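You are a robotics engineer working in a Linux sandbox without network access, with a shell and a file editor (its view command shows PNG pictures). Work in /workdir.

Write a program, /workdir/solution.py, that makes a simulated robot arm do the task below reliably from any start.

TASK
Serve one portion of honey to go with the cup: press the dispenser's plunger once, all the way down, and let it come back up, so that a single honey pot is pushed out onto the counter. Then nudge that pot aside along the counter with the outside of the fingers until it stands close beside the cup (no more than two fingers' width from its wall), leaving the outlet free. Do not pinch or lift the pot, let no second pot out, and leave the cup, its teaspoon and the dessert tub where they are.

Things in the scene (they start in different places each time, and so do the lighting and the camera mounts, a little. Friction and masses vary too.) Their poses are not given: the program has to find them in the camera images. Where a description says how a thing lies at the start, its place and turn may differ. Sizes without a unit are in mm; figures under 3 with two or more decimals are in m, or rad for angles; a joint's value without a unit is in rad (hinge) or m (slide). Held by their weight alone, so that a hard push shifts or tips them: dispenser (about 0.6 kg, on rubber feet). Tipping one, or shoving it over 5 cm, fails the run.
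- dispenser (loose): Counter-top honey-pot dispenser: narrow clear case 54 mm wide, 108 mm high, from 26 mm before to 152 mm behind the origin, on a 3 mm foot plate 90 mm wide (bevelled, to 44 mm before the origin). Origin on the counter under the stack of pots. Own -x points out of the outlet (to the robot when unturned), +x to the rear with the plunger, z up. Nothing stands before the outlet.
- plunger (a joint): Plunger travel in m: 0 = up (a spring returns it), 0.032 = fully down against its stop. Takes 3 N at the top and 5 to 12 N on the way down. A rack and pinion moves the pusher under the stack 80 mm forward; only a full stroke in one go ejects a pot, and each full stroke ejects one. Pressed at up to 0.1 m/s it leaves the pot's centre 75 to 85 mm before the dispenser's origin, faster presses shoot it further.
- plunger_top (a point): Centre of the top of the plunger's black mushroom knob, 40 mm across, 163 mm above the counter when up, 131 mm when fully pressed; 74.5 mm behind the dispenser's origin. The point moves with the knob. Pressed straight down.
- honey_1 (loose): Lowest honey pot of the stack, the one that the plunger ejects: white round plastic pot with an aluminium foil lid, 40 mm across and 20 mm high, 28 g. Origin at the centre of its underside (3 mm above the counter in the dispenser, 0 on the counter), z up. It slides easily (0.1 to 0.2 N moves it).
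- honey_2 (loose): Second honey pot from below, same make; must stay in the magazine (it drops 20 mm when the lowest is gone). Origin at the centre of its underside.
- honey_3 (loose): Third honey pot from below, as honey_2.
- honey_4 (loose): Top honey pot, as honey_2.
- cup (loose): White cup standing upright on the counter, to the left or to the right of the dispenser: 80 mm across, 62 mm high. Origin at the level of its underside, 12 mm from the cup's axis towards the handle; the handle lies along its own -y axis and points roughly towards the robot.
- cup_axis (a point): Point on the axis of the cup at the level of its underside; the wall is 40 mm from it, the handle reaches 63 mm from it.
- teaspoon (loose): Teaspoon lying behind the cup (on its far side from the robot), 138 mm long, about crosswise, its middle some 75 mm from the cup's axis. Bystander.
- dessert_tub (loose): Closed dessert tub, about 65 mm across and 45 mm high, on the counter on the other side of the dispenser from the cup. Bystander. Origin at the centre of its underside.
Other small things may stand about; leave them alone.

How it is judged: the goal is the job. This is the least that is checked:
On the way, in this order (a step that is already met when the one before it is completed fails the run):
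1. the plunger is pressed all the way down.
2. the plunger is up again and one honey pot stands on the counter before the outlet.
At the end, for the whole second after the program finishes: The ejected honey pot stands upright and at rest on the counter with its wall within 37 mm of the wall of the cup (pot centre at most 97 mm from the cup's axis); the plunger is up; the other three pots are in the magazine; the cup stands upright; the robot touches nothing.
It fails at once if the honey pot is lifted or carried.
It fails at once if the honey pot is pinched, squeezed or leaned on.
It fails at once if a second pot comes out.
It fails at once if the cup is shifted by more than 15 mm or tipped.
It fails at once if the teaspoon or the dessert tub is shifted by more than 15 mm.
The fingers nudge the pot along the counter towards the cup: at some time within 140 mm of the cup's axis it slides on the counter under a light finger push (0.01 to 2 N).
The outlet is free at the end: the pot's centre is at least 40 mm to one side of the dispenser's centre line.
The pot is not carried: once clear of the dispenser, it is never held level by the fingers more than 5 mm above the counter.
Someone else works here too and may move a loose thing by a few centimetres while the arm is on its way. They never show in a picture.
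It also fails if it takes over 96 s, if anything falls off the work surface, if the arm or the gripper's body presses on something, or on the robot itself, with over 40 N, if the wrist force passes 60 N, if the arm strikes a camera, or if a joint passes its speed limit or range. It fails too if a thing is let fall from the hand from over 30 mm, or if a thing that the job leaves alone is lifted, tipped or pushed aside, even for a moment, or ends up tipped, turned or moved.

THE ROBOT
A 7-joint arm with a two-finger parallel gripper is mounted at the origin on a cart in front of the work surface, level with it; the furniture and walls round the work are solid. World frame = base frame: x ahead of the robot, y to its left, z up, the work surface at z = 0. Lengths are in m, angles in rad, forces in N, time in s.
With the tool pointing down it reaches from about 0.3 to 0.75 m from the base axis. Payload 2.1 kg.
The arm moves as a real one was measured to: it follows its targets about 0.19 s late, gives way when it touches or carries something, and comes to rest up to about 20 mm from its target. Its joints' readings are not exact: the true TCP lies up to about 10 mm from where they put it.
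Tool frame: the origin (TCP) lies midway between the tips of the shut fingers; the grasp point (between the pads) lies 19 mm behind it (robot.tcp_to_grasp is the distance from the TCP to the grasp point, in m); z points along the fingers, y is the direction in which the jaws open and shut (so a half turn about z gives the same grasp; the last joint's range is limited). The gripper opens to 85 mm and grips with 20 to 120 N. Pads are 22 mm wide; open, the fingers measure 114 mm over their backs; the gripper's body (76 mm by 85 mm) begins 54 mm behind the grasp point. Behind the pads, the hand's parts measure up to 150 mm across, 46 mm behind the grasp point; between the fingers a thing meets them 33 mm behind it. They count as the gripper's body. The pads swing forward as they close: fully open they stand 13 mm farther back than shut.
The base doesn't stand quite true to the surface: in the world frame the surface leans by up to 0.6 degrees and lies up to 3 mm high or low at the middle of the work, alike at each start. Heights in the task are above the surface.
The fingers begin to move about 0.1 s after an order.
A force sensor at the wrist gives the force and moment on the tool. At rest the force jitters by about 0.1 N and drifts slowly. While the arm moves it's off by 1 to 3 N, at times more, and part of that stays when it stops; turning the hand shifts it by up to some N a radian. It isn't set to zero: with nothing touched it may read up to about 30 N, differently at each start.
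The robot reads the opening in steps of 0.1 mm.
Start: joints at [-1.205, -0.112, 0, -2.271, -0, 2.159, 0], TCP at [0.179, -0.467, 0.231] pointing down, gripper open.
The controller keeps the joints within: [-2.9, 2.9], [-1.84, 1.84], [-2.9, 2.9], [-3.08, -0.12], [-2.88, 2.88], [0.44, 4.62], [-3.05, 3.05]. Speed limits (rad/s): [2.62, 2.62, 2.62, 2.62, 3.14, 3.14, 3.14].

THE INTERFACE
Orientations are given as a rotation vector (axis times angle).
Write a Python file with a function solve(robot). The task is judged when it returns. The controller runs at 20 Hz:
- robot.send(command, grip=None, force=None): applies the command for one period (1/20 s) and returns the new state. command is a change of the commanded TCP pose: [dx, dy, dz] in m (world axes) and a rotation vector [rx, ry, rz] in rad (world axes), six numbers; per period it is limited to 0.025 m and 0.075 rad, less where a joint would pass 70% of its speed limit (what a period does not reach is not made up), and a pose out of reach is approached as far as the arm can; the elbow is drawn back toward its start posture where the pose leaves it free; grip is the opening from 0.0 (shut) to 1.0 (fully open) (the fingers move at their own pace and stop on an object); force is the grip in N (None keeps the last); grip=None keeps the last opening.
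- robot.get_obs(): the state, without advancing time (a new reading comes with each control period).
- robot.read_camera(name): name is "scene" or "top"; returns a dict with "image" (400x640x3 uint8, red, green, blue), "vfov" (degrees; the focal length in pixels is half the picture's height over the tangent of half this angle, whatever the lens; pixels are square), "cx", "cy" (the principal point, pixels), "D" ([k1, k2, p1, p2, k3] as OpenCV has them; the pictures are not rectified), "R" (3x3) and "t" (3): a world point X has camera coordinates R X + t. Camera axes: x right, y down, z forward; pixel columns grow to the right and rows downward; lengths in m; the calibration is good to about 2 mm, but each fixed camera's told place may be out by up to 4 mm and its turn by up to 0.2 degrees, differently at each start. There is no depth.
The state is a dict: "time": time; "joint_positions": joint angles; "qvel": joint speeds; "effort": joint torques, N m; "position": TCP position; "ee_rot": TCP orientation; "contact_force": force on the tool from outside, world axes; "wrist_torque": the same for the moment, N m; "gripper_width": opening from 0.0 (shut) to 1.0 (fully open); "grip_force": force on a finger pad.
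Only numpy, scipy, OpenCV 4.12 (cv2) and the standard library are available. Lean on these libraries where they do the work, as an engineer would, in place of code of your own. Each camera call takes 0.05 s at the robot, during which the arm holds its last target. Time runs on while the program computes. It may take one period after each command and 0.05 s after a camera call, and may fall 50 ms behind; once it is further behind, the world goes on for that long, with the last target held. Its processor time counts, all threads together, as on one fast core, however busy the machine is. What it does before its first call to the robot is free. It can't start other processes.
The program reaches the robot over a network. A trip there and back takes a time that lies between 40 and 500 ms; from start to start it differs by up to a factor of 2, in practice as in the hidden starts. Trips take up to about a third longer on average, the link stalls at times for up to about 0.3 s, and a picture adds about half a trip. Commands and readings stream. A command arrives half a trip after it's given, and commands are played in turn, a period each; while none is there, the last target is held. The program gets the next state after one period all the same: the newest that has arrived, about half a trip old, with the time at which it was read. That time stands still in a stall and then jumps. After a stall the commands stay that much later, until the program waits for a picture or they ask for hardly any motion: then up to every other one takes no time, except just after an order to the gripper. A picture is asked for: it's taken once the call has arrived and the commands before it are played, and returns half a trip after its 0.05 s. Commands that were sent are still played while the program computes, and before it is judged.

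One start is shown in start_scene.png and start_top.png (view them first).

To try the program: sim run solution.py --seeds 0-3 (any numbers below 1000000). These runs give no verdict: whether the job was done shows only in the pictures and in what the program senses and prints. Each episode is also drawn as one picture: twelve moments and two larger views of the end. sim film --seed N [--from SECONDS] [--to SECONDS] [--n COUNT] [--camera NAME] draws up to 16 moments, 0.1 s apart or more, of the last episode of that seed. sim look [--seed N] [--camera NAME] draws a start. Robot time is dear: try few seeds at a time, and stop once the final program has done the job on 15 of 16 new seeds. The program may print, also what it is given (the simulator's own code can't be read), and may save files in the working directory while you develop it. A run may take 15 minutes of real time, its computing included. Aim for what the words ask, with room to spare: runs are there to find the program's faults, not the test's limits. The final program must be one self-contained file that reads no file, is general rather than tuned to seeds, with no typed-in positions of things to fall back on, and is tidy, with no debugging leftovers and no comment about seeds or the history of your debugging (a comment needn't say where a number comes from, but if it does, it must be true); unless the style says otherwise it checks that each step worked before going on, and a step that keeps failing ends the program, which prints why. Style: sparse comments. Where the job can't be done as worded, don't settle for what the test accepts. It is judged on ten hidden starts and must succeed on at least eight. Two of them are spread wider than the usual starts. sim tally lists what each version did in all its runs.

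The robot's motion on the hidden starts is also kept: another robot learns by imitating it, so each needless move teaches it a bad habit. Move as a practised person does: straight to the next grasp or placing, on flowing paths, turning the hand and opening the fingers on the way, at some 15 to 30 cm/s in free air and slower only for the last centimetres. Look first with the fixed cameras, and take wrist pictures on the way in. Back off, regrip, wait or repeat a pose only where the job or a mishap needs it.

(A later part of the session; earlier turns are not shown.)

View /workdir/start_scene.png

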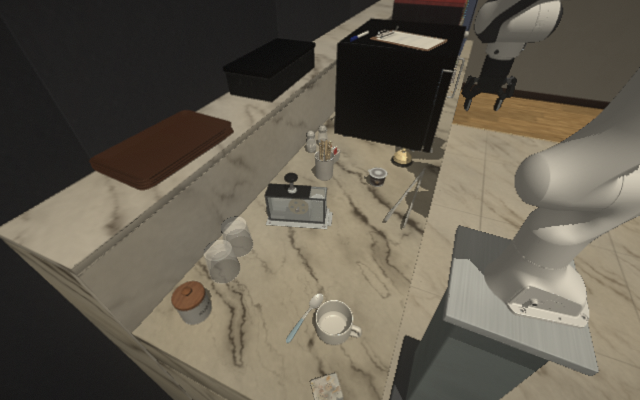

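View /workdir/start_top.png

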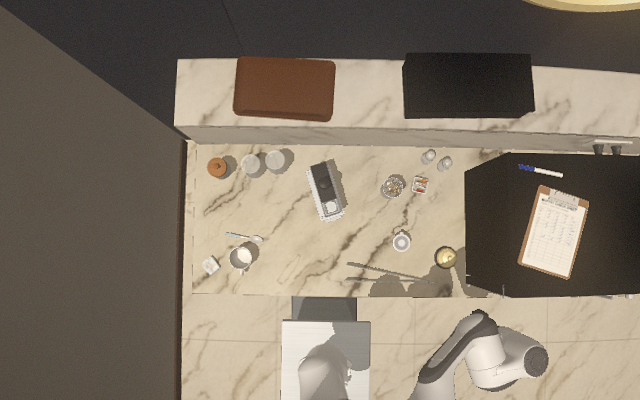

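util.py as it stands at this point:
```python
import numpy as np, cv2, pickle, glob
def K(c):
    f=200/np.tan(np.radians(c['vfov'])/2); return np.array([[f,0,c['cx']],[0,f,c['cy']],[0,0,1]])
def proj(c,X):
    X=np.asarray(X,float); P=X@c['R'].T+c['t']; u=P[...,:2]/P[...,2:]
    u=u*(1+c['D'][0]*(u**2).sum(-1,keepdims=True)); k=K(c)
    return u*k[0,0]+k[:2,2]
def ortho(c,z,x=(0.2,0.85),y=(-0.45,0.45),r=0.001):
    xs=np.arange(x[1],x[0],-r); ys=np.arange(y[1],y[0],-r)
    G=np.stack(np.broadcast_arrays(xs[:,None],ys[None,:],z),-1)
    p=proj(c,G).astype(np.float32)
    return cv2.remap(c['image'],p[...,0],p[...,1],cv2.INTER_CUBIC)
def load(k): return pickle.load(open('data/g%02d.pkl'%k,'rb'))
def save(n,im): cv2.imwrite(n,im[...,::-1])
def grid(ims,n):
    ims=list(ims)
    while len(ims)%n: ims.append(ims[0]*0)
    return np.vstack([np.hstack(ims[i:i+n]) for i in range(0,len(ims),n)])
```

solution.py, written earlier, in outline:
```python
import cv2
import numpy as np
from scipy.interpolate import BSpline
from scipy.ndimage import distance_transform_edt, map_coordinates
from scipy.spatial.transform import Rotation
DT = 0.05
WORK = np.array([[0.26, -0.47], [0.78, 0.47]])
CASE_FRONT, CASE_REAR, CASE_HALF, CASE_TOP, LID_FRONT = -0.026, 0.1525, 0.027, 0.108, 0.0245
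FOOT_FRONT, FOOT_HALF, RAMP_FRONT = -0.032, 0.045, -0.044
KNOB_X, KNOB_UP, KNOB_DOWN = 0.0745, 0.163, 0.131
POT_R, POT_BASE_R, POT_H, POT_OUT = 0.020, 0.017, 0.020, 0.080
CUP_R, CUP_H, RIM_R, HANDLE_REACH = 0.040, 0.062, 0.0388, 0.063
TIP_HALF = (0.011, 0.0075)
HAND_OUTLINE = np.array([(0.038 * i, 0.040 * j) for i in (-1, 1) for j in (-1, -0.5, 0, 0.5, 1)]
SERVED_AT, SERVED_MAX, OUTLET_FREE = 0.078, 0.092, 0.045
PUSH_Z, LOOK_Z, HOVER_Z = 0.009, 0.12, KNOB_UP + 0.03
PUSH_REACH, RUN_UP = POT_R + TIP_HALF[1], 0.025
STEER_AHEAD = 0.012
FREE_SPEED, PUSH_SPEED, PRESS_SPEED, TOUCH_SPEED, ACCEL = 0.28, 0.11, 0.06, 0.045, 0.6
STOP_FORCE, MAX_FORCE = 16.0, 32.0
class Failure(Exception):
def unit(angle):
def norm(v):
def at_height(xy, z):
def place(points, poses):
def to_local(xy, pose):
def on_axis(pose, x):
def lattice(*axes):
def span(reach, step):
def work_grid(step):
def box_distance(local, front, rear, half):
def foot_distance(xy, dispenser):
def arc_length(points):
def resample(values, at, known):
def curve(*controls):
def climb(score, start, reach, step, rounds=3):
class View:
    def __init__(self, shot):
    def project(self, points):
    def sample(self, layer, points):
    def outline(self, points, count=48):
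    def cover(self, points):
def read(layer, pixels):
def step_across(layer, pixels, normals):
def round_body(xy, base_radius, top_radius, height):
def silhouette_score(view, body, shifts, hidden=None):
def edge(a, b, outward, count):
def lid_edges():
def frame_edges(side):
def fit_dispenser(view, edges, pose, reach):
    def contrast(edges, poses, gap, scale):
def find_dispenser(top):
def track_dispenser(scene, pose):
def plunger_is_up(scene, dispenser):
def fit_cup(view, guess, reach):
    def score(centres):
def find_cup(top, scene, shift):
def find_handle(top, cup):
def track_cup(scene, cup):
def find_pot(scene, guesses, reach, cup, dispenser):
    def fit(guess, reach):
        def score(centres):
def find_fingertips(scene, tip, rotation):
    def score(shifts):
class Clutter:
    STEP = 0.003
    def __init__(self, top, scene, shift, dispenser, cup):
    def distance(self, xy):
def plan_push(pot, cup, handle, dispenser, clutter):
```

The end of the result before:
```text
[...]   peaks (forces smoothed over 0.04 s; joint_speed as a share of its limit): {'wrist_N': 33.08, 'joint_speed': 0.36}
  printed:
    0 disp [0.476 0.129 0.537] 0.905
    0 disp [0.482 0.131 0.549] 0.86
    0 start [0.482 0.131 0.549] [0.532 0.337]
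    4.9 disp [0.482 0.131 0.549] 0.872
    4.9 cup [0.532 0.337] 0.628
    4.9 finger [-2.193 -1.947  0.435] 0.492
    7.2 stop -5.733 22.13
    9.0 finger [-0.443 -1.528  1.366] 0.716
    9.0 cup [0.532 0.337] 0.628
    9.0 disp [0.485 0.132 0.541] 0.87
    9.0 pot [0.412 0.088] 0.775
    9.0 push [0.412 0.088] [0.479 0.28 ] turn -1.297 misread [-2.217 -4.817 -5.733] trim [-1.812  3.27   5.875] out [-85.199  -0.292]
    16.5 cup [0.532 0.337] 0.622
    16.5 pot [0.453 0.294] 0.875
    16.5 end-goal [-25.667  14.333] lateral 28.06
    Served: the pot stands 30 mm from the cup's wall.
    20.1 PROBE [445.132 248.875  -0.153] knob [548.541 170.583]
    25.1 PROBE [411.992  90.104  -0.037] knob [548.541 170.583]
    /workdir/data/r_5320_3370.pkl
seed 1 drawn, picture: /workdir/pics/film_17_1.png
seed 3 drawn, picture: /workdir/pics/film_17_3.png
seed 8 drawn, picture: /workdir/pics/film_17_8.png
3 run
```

```bash
cd /workdir; cat > an.py <<'E'
import sys
from util import save,grid,pickle
from solution import *
np.set_printoptions(suppress=True,linewidth=220,precision=1)
def an(f,press=False,push=True):
    LOG,SH,EV,J=pickle.load(open(f,'rb'))
    if press:
        i0=SH[2][3]; f0=SH[2][2]['contact_force']
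        for l in LOG[i0-3:i0+70:2]: print(round(l[4]['time'],2),l[0][:3]*1000,(l[4]['position']+l[1])*1000,l[4]['contact_force']-f0,(l[3]-l[4]['joint_positions'])*100)
    for e in EV:
        if e[0]=='push' and push:
            _,i0,tips,track=e; i1=min(s[3] for s in SH if s[3]>i0)
            al=arc_length(tips[:,:2]); d=resample(tips,np.linspace(0,al[-1],600),al)
            for l in LOG[i0+10:i1:4]:
                p=l[4]['position']+l[1]; k=norm(d[:,:2]-p[:2]).argmin(); R=Rotation.from_rotvec(l[4]['ee_rot']).as_matrix()
                print('%.2f s=%3.0f lat=%5.1f z=%5.1f yawerr=%5.1f tilt=%s'%(l[4]['time'],k/600*al[-1]*1000,(p[:2]-d[k,:2])@unit(d[k,2])*1000,p[2]*1000,np.degrees(np.arctan2(R[1,0],R[0,0])-d[k,2]),np.degrees(R[:2,2])),l[2]*1000)
if __name__=='__main__':
    for f in sys.argv[2:]: print(f); an(f,'p' in sys.argv[1],'n' in sys.argv[1])
E
python3 an.py pn data/r_4120_2744.pkl data/r_5320_3370.pkl; python3 an.py n data/r_4645*; sim film --seed 8 --from 9.5 --to 16.5 --n 16
```

```text
data/r_4120_2744.pkl
3.87 [557.9 -48.6 193. ] [521.  -72.7 199.5] [ 0.4  1.4 -0.8] [-11.5  12.7  17.7  12.2  -7.7  -2.3   3.7]
3.98 [557.9 -48.6 193. ] [537.5 -59.3 196.1] [ 0.8 -1.   1.2] [-14.4   7.5  17.5   7.2  -5.7  -1.7   2.7]
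4.62 [558.  -48.2 184.8] [559.2 -47.5 187.2] [ 0.  -0.1 -0.2] [-21.6  -0.4  22.   -1.7  -3.7   0.3   1.9]
4.7 [557.9 -48.3 178.8] [559.2 -47.3 187.3] [ 0.1  0.1 -0. ] [-21.4   0.4  21.7  -2.4  -4.3   1.7   2.3]
4.83 [557.9 -48.3 172.9] [559.2 -47.1 187.3] [-0.   0.2 -0.4] [-21.2   1.4  21.5  -2.9  -5.    3.1   2.8]
4.92 [557.9 -48.3 167.1] [559.2 -47.1 187.3] [-0.1  0.1 -0.2] [-20.9   2.3  21.2  -3.5  -5.7   4.4   3.3]
5.04 [557.9 -48.3 161.2] [559.1 -47.5 187.2] [ 0.2  0.2 -0.4] [-20.9   3.3  21.2  -4.   -6.4   5.8   3.8]
5.13 [557.9 -48.3 155.3] [558.5 -48.5 186.1] [ 0.8 -0.1  0.1] [-21.4   4.2  21.9  -4.3  -7.1   6.9   4.3]
5.19 [557.9 -48.3 149.5] [558.4 -49.  184.1] [0.3 0.  0.6] [-21.7   5.2  22.3  -4.3  -7.8   7.5   4.8]
5.33 [557.9 -48.3 143.6] [557.3 -49.3 176.5] [ 0.7 -0.7 -0. ] [-22.9   5.6  23.5  -3.4  -8.4   6.6   5.4]
5.42 [557.9 -48.3 137.7] [556.7 -49.1 170.3] [0.2 0.1 0.1] [-23.5   5.9  24.   -3.   -9.    6.5   5.9]
5.53 [557.9 -48.3 131.8] [556.7 -49.  165. ] [-0.9  0.3  2.6] [-24.1   6.3  24.6  -2.9  -9.7   6.5   6.4]
5.62 [557.9 -48.3 126. ] [556.6 -49.  161.5] [-0.8  0.1  3.5] [-24.8   6.9  25.2  -2.9 -10.5   6.9   7. ]
5.74 [557.9 -48.3 120.1] [556.6 -49.  157.3] [-1.2  0.7  4.2] [-25.5   7.5  25.9  -2.6 -11.3   6.9   7.6]
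5.83 [557.9 -48.3 114.5] [556.5 -49.  153. ] [-0.8  0.2  3.3] [-26.    8.   26.3  -2.4 -12.    6.9   8.1]
5.92 [557.9 -48.3 112.2] [556.5 -49.  147.9] [-1.8  1.1  3.3] [-26.6   7.7  26.9  -2.  -12.2   6.1   8.3]
6.02 [557.9 -48.3 110.8] [556.4 -49.  142.4] [-1.2 -0.2  3.3] [-27.2   7.2  27.5  -1.6 -12.2   5.1   8.4]
6.11 [557.9 -48.3 109.2] [556.4 -49.  136.9] [-0.7 -0.1  4.6] [-27.8   6.6  28.1  -1.3 -12.3   4.1   8.5]
6.21 [557.9 -48.3 105.6] [557.1 -49.1 131.7] [-1.  -0.3  6. ] [-28.4   6.3  28.8  -1.2 -12.1   3.5   8.5]
6.33 [557.9 -48.3 111. ] [557.5 -49.2 131.3] [-5.1  0.7 15.9] [-29.5   5.1  29.9  -0.9 -11.2   2.    7.8]
6.42 [557.9 -48.3 122.5] [557.6 -49.2 131.2] [-5.4  1.  17.1] [-30.6   2.9  31.1  -0.3  -9.4  -0.5   6.6]
6.53 [557.9 -48.3 139.7] [557.6 -49.2 131.2] [-6.2  1.1 18.5] [-32.   -0.2  32.7   0.9  -6.9  -4.3   4.9]
6.62 [557.9 -48.3 162.7] [557.7 -49.3 131.2] [-6.1  1.4 19.2] [-33.3  -4.1  34.    2.7  -3.9  -9.5   2.9]
6.73 [557.2 -48.1 189.8] [557.7 -49.3 131.4] [-5.4  1.3 14.6] [-34.5  -8.5  35.1   5.3  -0.8 -15.8   0.7]
6.83 [534.2 -41.5 199.1] [557.6 -49.2 131.7] [-1.2  0.5  6.7] [-35.4 -17.3  35.9  -2.1   4.6 -15.9  -2.3]
6.91 [508.9 -32.7 194.3] [557.6 -49.3 132.2] [0.7 0.4 2. ] [-35.2 -25.2  36.6 -11.8   9.3 -12.8  -4.3]
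6.98 [488.  -19.3 182.7] [557.6 -49.4 134.7] [ 0.7  0.9 -0.1] [-34.  -30.4  37.8 -21.   12.5  -7.7  -4.1]
7.12 [469.8  -4.3 168.7] [557.9 -49.7 151. ] [ 1.7  0.2 -3.6] [-32.6 -32.5  39.8 -31.4  14.5   2.4  -2.5]
7.2 [453.2  11.2 153.8] [557.9 -50.2 166.7] [ 1.3 -1.  -1.4] [-30.7 -33.2  41.9 -40.   16.7  11.2  -0.7]
7.31 [440.   24.6 140.7] [552.9 -48.2 189.2] [ 1.6 -1.8  0.9] [-29.3 -29.6  44.  -44.7  17.6  18.7   1.4]
7.44 [430.4  34.8 130.6] [529.5 -37.4 198.7] [ 0.9 -1.2  1.6] [-29.2 -21.7  45.6 -40.   17.5  21.3   2.9]
7.54 [424.2  41.7 123.9] [506.  -23.4 191.5] [ 1.5 -1.1  0.1] [-30.5 -16.   46.7 -33.   17.2  20.1   3.6]
7.64 [421.2  44.9 120.6] [483.3  -7.5 177.2] [-0.8 -0.1  0.3] [-32.6 -11.6  46.6 -24.8  17.   16.4   1.3]
7.74 [420.7  45.5 120. ] [464.2   7.5 161.7] [-0.6 -0.6  0.3] [-34.7  -8.8  45.5 -17.4  16.7  11.8  -2.3]
7.82 [420.7  45.5 120. ] [452.1  17.9 150.6] [-1.3 -1.7  0.5] [-36.3  -7.6  44.6 -12.6  16.4   8.4  -4.8]
7.93 [420.7  45.5 120. ] [436.6  31.3 135.6] [-1.6  1.2  0.2] [-38.7  -6.4  43.6  -6.8  15.9   3.8  -7.9]
8.67 [416.   39.6 117.4] [416.1  39.1 120.7] [ 0.2 -0.  -0.4] [-42.9  -4.1  44.3  -0.5  15.2  -0.5 -11.3]
9.12 s=  7 lat= -0.7 z=119.8 yawerr= -3.2 tilt=[-0.1 -0.5] [-1.2  0.9  3.5]
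9.32 s=  6 lat= -0.1 z=109.8 yawerr= -2.9 tilt=[ 0.3 -0.4] [-1.2  0.9  3.5]
9.47 s=  3 lat= -0.2 z= 87.8 yawerr= -1.9 tilt=[ 0.7 -0.3] [-1.3  1.   3.5]
9.72 s=  0 lat= -3.3 z= 40.5 yawerr= -0.8 tilt=[0.3 0.3] [-1.1  1.   3.5]
9.92 s=  0 lat= -3.3 z= 20.4 yawerr= -0.5 tilt=[-0.2  0.7] [-0.8  0.9  3.5]
10.10 s=  0 lat= -2.1 z= 12.4 yawerr= -0.6 tilt=[-0.3  0.7] [-0.8  0.9  3.5]
10.30 s=  7 lat= -0.9 z= 10.0 yawerr= -0.1 tilt=[-0.3  0.6] [-0.8  0.9  3.5]
10.49 s= 17 lat= -0.2 z=  9.1 yawerr= -0.1 tilt=[-0.4  0.4] [-0.8  0.9  3.5]
10.72 s= 27 lat= -0.1 z=  8.8 yawerr=  0.1 tilt=[-0.4  0.3] [-0.8  0.9  3.5]
10.89 s= 36 lat=  0.1 z=  8.9 yawerr=  0.2 tilt=[-0.4  0.2] [-0.8  0.9  3.5]
11.08 s= 50 lat=  0.3 z=  8.9 yawerr=  0.3 tilt=[-0.4  0. ] [-0.8  0.9  3.5]
11.32 s= 76 lat=  0.5 z=  9.0 yawerr=  0.2 tilt=[-0.4 -0.1] [-0.9  0.9  3.5]
11.49 s= 94 lat=  0.2 z=  9.2 yawerr=  0.2 tilt=[-0.4 -0.1] [-0.9  0.9  3.5]
11.72 s=117 lat= -0.5 z=  9.3 yawerr=  0.2 tilt=[-0.4 -0. ] [-0.9  0.9  3.5]
11.88 s=134 lat= -0.1 z= 10.3 yawerr=  0.3 tilt=[-0.1  0.2] [-0.9  0.9  3.4]
12.12 s=160 lat= -0.3 z= 11.5 yawerr=  0.3 tilt=[-0.1  0.1] [-0.9  0.9  3.1]
12.31 s=180 lat= -0.5 z= 11.5 yawerr=  0.4 tilt=[-0.1 -0. ] [-0.8  0.9  2.8]
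12.53 s=201 lat= -0.5 z= 11.5 yawerr=  0.4 tilt=[-0.1 -0.1] [-0.8  0.9  2.7]
12.70 s=213 lat= -0.2 z= 11.5 yawerr=  0.4 tilt=[-0.1 -0.2] [-0.8  0.9  2.7]
12.92 s=218 lat=  0.8 z= 11.4 yawerr=  0.5 tilt=[-0.1 -0.2] [-0.8  0.9  2.7]
13.12 s=218 lat=  0.3 z= 11.1 yawerr=  0.5 tilt=[-0.2 -0.2] [-0.8  0.9  2.7]
13.32 s=212 lat= -0.9 z= 18.9 yawerr=  1.0 tilt=[-0.9  0.3] [-0.8  0.9  2.7]
13.53 s=204 lat=  1.6 z= 51.7 yawerr=  1.6 tilt=[-1.1  0.7] [-0.8  0.9  2.7]
13.71 s=200 lat=  2.8 z= 92.1 yawerr=  2.0 tilt=[-0.8  0.9] [-0.8  0.9  2.7]
data/r_5320_3370.pkl
4.75 [545.5 170.1 193. ] [485.5  99.2 203.7] [ 0.1 -0.6 -1.7] [-16.1  28.5  28.7  26.5 -18.9  -4.5   2. ]
4.86 [545.5 170.1 193. ] [502.2 120.9 201.5] [1.1 0.4 3.1] [-19.5  21.7  28.4  20.  -15.5  -4.4   2. ]
5.72 [545.6 170.3 186.6] [545.7 171.2 189.5] [-0.2 -0.  -0.2] [-33.5   1.9  34.3  -1.4  -8.   -0.2   2.5]
5.83 [545.5 170.1 180.1] [545.7 171.4 189.5] [-0.  -0.  -0.1] [-33.3   2.9  34.   -2.   -8.9   1.3   3.1]
5.91 [545.5 170.1 174.1] [545.6 171.4 189.5] [-0.2 -0.1 -0. ] [-33.    3.9  33.8  -2.6  -9.8   2.6   3.7]
6.0 [545.5 170.1 168.1] [545.6 171.4 189.5] [-0.1 -0.2 -0.1] [-32.7   4.9  33.4  -3.2 -10.8   3.9   4.4]
6.12 [545.5 170.1 162.2] [545.7 171.2 189.4] [-0.2 -0.3  0.1] [-32.5   6.   33.2  -3.7 -11.8   5.2   5.1]
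6.21 [545.5 170.1 156.2] [545.8 170.5 189.1] [-0.4  0.1  0.7] [-32.7   7.   33.5  -4.1 -12.8   6.4   5.8]
6.26 [545.5 170.1 150.2] [545.8 170.  188.3] [-0.1  0.   0.9] [-32.9   8.1  33.7  -4.5 -13.8   7.5   6.5]
6.42 [545.5 170.1 144.2] [545.7 168.8 180.6] [-0.2 -0.4  0.3] [-34.4   8.6  35.4  -3.5 -14.8   6.3   7.2]
6.53 [545.5 170.1 138.2] [545.2 168.4 173.9] [-0.3 -0.7 -0.2] [-35.1   9.   36.2  -3.  -15.7   5.9   7.9]
6.62 [545.5 170.1 132.2] [545.  168.4 167.5] [-0.4  0.6  2.2] [-35.9   9.3  36.9  -2.7 -16.7   5.6   8.6]
6.72 [545.5 170.1 126.3] [545.  168.3 163.2] [-0.6 -0.3  3.5] [-36.6   9.9  37.5  -2.6 -17.7   5.8   9.3]
6.83 [545.5 170.1 120.3] [544.9 168.3 159.3] [-1.3 -0.5  3.6] [-37.2  10.6  38.1  -2.5 -18.7   6.   10.1]
6.92 [545.5 170.1 114.5] [544.9 168.3 155.1] [-1.2 -0.1  4.2] [-37.7  11.2  38.5  -2.2 -19.7   5.9  10.8]
6.99 [545.5 170.1 112.2] [544.8 168.3 151.2] [-0.5 -0.3  4.5] [-38.2  11.2  39.   -1.9 -20.1   5.4  11. ]
7.12 [545.5 170.1 110.8] [544.8 168.3 144. ] [-1.   0.5  4. ] [-39.3  10.4  40.2  -1.3 -20.2   3.9  11.2]
7.23 [545.5 170.1 109.2] [544.8 168.2 137.2] [-5.5 -1.8 22.1] [-40.3   9.7  41.2  -0.9 -20.4   2.6  11.3]
7.29 [545.5 170.1 105.9] [545.6 168.3 131.4] [-0.8 -0.5  4.9] [-40.9   9.1  41.9  -0.8 -19.8   1.8  11. ]
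7.42 [545.5 170.1 114.5] [546.3 168.4 131. ] [-5.3 -1.8 16.8] [-42.7   7.4  43.8  -0.3 -18.2  -0.3   9.9]
7.51 [545.5 170.1 128.8] [546.5 168.4 130.9] [-5.4 -1.6 18.4] [-44.4   4.7  45.7   0.4 -15.6  -3.3   8.1]
7.63 [545.5 170.1 148.8] [547.  168.5 130.9] [-5.8 -1.3 19. ] [-46.7   1.   48.2   1.8 -12.1  -7.6   5.8]
7.69 [545.5 170.1 174.4] [547.2 168.6 130.9] [-5.8 -1.6 19.7] [-48.5  -3.4  50.1   4.   -8.  -13.2   3. ]
7.81 [537.7 165.3 197.3] [547.4 168.5 131.1] [-4.5 -0.6 16.2] [-51.3 -10.2  51.9   3.1  -2.4 -17.2  -0.9]
7.88 [514.5 151.2 198.1] [547.3 168.5 131.2] [-2.4 -0.  10.8] [-54.5 -20.   52.3  -6.4   5.3 -15.   -6.8]
8.02 [495.  134.3 189.7] [547.2 168.3 132.2] [0.3 1.5 2.4] [-56.2 -27.3  51.5 -15.8  10.2 -10.9 -11.2]
8.13 [480.4 115.3 176.6] [547.3 168.1 138.8] [-0.7  1.  -0.1] [-57.6 -31.2  50.  -25.1  12.8  -3.7 -15.6]
8.18 [468.   95.9 161.9] [547.3 168.  143.8] [-1.5 -0.4 -0.2] [-58.7 -33.3  48.1 -32.9  14.8   2.7 -20.4]
8.31 [457.7  77.6 147.2] [546.9 166.2 169.6] [2.1 0.9 1. ] [-60.2 -31.2  46.8 -41.7  14.9  14.6 -23.7]
8.43 [450.3  63.3 135.5] [540.5 159.7 193.8] [2.2 2.4 2. ] [-61.3 -25.2  46.2 -43.8  13.8  21.1 -24.9]
8.53 [445.2  53.  126.9] [525.5 147.7 199.4] [-1.2  1.7  1.4] [-62.  -19.1  46.5 -40.4  13.   23.5 -25. ]
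8.62 [442.3  46.8 121.7] [507.7 131.1 194.4] [-0.8  1.   4.2] [-62.4 -13.4  47.9 -33.8  12.4  22.4 -23.8]
8.72 [441.3  44.8 120. ] [489.6 110.3 181. ] [ 1.1  0.5 -0.2] [-62.3  -8.9  50.3 -25.   12.1  18.2 -21. ]
8.83 [441.3  44.8 120. ] [471.7  85.3 161. ] [-1.6 -0.1 -3.1] [-61.   -5.9  53.2 -15.6  12.1  11.9 -17. ]
8.93 [441.3  44.8 120. ] [460.5  67.8 146. ] [ 1.3 -0.1 -2.4] [-59.7  -4.9  55.2  -9.9  12.1   7.4 -13.9]
9.68 [440.7  35.9 116.9] [440.8  35.7 118.2] [-0.2  0.4  0.1] [-57.6  -4.3  59.   -1.   11.9  -0.5  -7.6]
9.76 [440.2  36.3 111.8] [440.8  35.7 118.2] [-0.1  0.3  0.1] [-57.7  -3.   59.3  -1.4  11.    1.1  -6.1]
10.21 s=  0 lat=  2.4 z=118.2 yawerr=  5.0 tilt=[-0.5 -0.3] [-1.8  3.3  5.9]
10.40 s=  0 lat=  2.2 z=110.9 yawerr=  3.8 tilt=[ 0.1 -0.3] [-1.8  3.3  5.9]
10.60 s=  0 lat=  0.1 z= 82.7 yawerr=  1.7 tilt=[ 0.5 -0.1] [-1.8  3.3  5.9]
10.82 s=  1 lat= -3.0 z= 43.2 yawerr=  0.4 tilt=[0.2 0. ] [-1.5  3.3  5.9]
11.01 s=  2 lat= -3.2 z= 24.2 yawerr=  0.4 tilt=[-0.1  0.1] [-1.2  3.3  5.9]
11.02 s=  2 lat= -3.1 z= 23.6 yawerr=  0.4 tilt=[-0.1  0.1] [-1.2  3.3  5.9]
11.42 s= 11 lat=  0.2 z= 11.9 yawerr=  0.3 tilt=[-0.3  0.1] [-1.2  3.3  5.9]
11.62 s= 16 lat=  1.2 z= 11.5 yawerr=  0.2 tilt=[-0.3  0.1] [-1.2  3.3  5.9]
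11.80 s= 22 lat=  1.8 z= 11.2 yawerr=  0.1 tilt=[-0.2 -0.1] [-1.3  3.2  5.5]
12.01 s= 30 lat=  2.3 z= 11.5 yawerr=  1.0 tilt=[-0.3 -0.2] [-1.6  3.1  5.2]
12.22 s= 34 lat=  1.7 z= 11.9 yawerr=  1.0 tilt=[-0.3 -0.2] [-1.8  2.9  4.8]
12.40 s= 39 lat=  1.8 z= 11.9 yawerr=  1.3 tilt=[-0.3 -0.2] [-2.   2.7  4.4]
12.62 s= 47 lat=  2.0 z= 11.8 yawerr=  1.6 tilt=[-0.3 -0.2] [-2.2  2.5  4. ]
12.78 s= 53 lat=  1.7 z= 11.6 yawerr=  1.7 tilt=[-0.3 -0.2] [-2.4  2.4  3.7]
13.02 s= 63 lat=  0.8 z= 11.0 yawerr=  1.4 tilt=[-0.2 -0.2] [-2.6  2.2  3.3]
13.18 s= 71 lat=  0.2 z= 10.6 yawerr=  1.4 tilt=[-0.2 -0.3] [-2.7  2.2  3.1]
13.37 s= 79 lat= -0.4 z= 10.5 yawerr=  1.3 tilt=[-0.2 -0.3] [-2.7  2.2  2.8]
13.62 s= 92 lat= -1.4 z= 10.4 yawerr=  1.3 tilt=[-0.2 -0.2] [-2.6  2.2  2.6]
13.78 s=101 lat= -2.0 z= 10.8 yawerr=  1.4 tilt=[-0.2 -0.1] [-2.3  2.3  2.4]
13.98 s=113 lat= -2.1 z= 11.2 yawerr=  1.3 tilt=[-0.  -0.1] [-2.1  2.3  2.1]
14.22 s=127 lat= -2.5 z= 11.1 yawerr=  1.0 tilt=[-0.  -0.1] [-1.7  2.2  1.8]
14.40 s=140 lat= -2.6 z= 11.2 yawerr=  0.8 tilt=[ 0.  -0.1] [-1.4  2.2  1.5]
14.61 s=155 lat= -2.6 z= 11.2 yawerr=  0.6 tilt=[ 0.1 -0.2] [-1.   2.   1.2]
14.75 s=167 lat= -2.4 z= 11.2 yawerr=  0.5 tilt=[ 0.1 -0.2] [-0.7  1.9  0.9]
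15.00 s=188 lat= -1.8 z= 11.1 yawerr=  0.4 tilt=[ 0.2 -0.2] [-0.4  1.7  0.6]
15.22 s=209 lat= -0.9 z= 10.9 yawerr=  0.4 tilt=[ 0.2 -0.3] [-0.3  1.6  0.4]
15.40 s=226 lat= -0.2 z= 10.5 yawerr=  0.4 tilt=[ 0.3 -0.4] [-0.3  1.6  0.4]
15.62 s=244 lat=  0.7 z=  9.4 yawerr=  0.6 tilt=[ 0.3 -0.4] [-0.3  1.6  0.4]
15.78 s=252 lat=  1.9 z=  8.3 yawerr=  0.5 tilt=[ 0.3 -0.4] [-0.3  1.6  0.4]
15.97 s=253 lat=  2.5 z=  7.1 yawerr=  0.5 tilt=[ 0.3 -0.4] [-0.3  1.6  0.4]
16.20 s=251 lat=  1.8 z=  8.6 yawerr=  0.5 tilt=[ 0.1 -0.5] [-0.3  1.6  0.4]
16.38 s=244 lat=  1.0 z= 25.9 yawerr=  0.3 tilt=[-0.5 -0.8] [-0.3  1.6  0.4]
data/r_4645_3260.pkl
10.15 s=  1 lat= -0.9 z=119.7 yawerr=  4.0 tilt=[-0.1 -0.3] [-2.   0.3  3.6]
10.33 s=  0 lat= -1.1 z=111.1 yawerr=  3.4 tilt=[ 0.2 -0.2] [-2.   0.4  3.6]
10.57 s=  0 lat= -1.7 z= 76.8 yawerr=  1.3 tilt=[0.5 0. ] [-1.9  0.6  3.6]
10.76 s=  0 lat= -3.2 z= 40.8 yawerr=  0.4 tilt=[0.2 0.2] [-1.6  0.6  3.6]
10.96 s=  0 lat= -3.4 z= 18.9 yawerr=  0.3 tilt=[-0.1  0.3] [-1.4  0.6  3.6]
11.15 s=  3 lat= -1.2 z= 11.7 yawerr=  0.2 tilt=[-0.1  0.4] [-1.4  0.6  3.6]
11.35 s= 11 lat= -0.4 z=  9.9 yawerr=  0.2 tilt=[-0.1  0.4] [-1.4  0.6  3.6]
11.57 s= 22 lat=  0.1 z= 10.5 yawerr=  0.1 tilt=[0.1 0.4] [-1.4  0.6  3.5]
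11.77 s= 31 lat= -0.1 z= 10.7 yawerr=  0.1 tilt=[0.1 0.3] [-1.4  0.6  3.2]
11.97 s= 42 lat= -0.4 z= 10.9 yawerr=  0.1 tilt=[0.  0.2] [-1.4  0.6  3. ]
12.11 s= 52 lat= -0.4 z= 11.0 yawerr=  0.1 tilt=[0.  0.2] [-1.3  0.6  2.7]
12.36 s= 76 lat= -0.5 z= 11.0 yawerr=  0.1 tilt=[0.1 0. ] [-1.2  0.6  2.4]
12.57 s= 99 lat= -0.6 z= 10.9 yawerr=  0.1 tilt=[0.1 0. ] [-1.2  0.6  2.2]
12.77 s=120 lat= -0.5 z= 10.8 yawerr=  0.1 tilt=[0.1 0. ] [-1.1  0.6  1.9]
12.93 s=138 lat= -0.4 z= 10.8 yawerr=  0.1 tilt=[0.1 0. ] [-1.   0.6  1.7]
13.16 s=161 lat= -0.3 z= 10.7 yawerr=  0.1 tilt=[0.1 0. ] [-1.   0.6  1.4]
13.37 s=182 lat= -0.2 z= 10.6 yawerr=  0.0 tilt=[ 0.1 -0. ] [-0.9  0.6  1.2]
13.55 s=198 lat=  0.1 z= 10.6 yawerr=  0.1 tilt=[0.1 0. ] [-0.9  0.6  1. ]
13.74 s=210 lat=  0.8 z= 10.5 yawerr= -0.0 tilt=[0.2 0.1] [-0.9  0.6  1. ]
13.94 s=219 lat=  1.5 z= 10.4 yawerr= -0.1 tilt=[0.2 0.1] [-0.9  0.6  1. ]
14.18 s=221 lat=  1.2 z=  9.8 yawerr=  0.2 tilt=[0.2 0.1] [-0.9  0.6  1. ]
14.38 s=217 lat=  0.1 z= 10.7 yawerr=  0.3 tilt=[-0.2 -0.3] [-0.9  0.6  1. ]
14.51 s=211 lat=  1.4 z= 21.4 yawerr=  1.3 tilt=[-0.4 -0.4] [-0.9  0.6  1. ]
14.75 s=203 lat=  4.2 z= 67.6 yawerr=  2.9 tilt=[-0.5 -0.5] [-0.9  0.6  1. ]
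picture: /workdir/pics/part_0_8.png
```

View /workdir/pics/part_0_8.png

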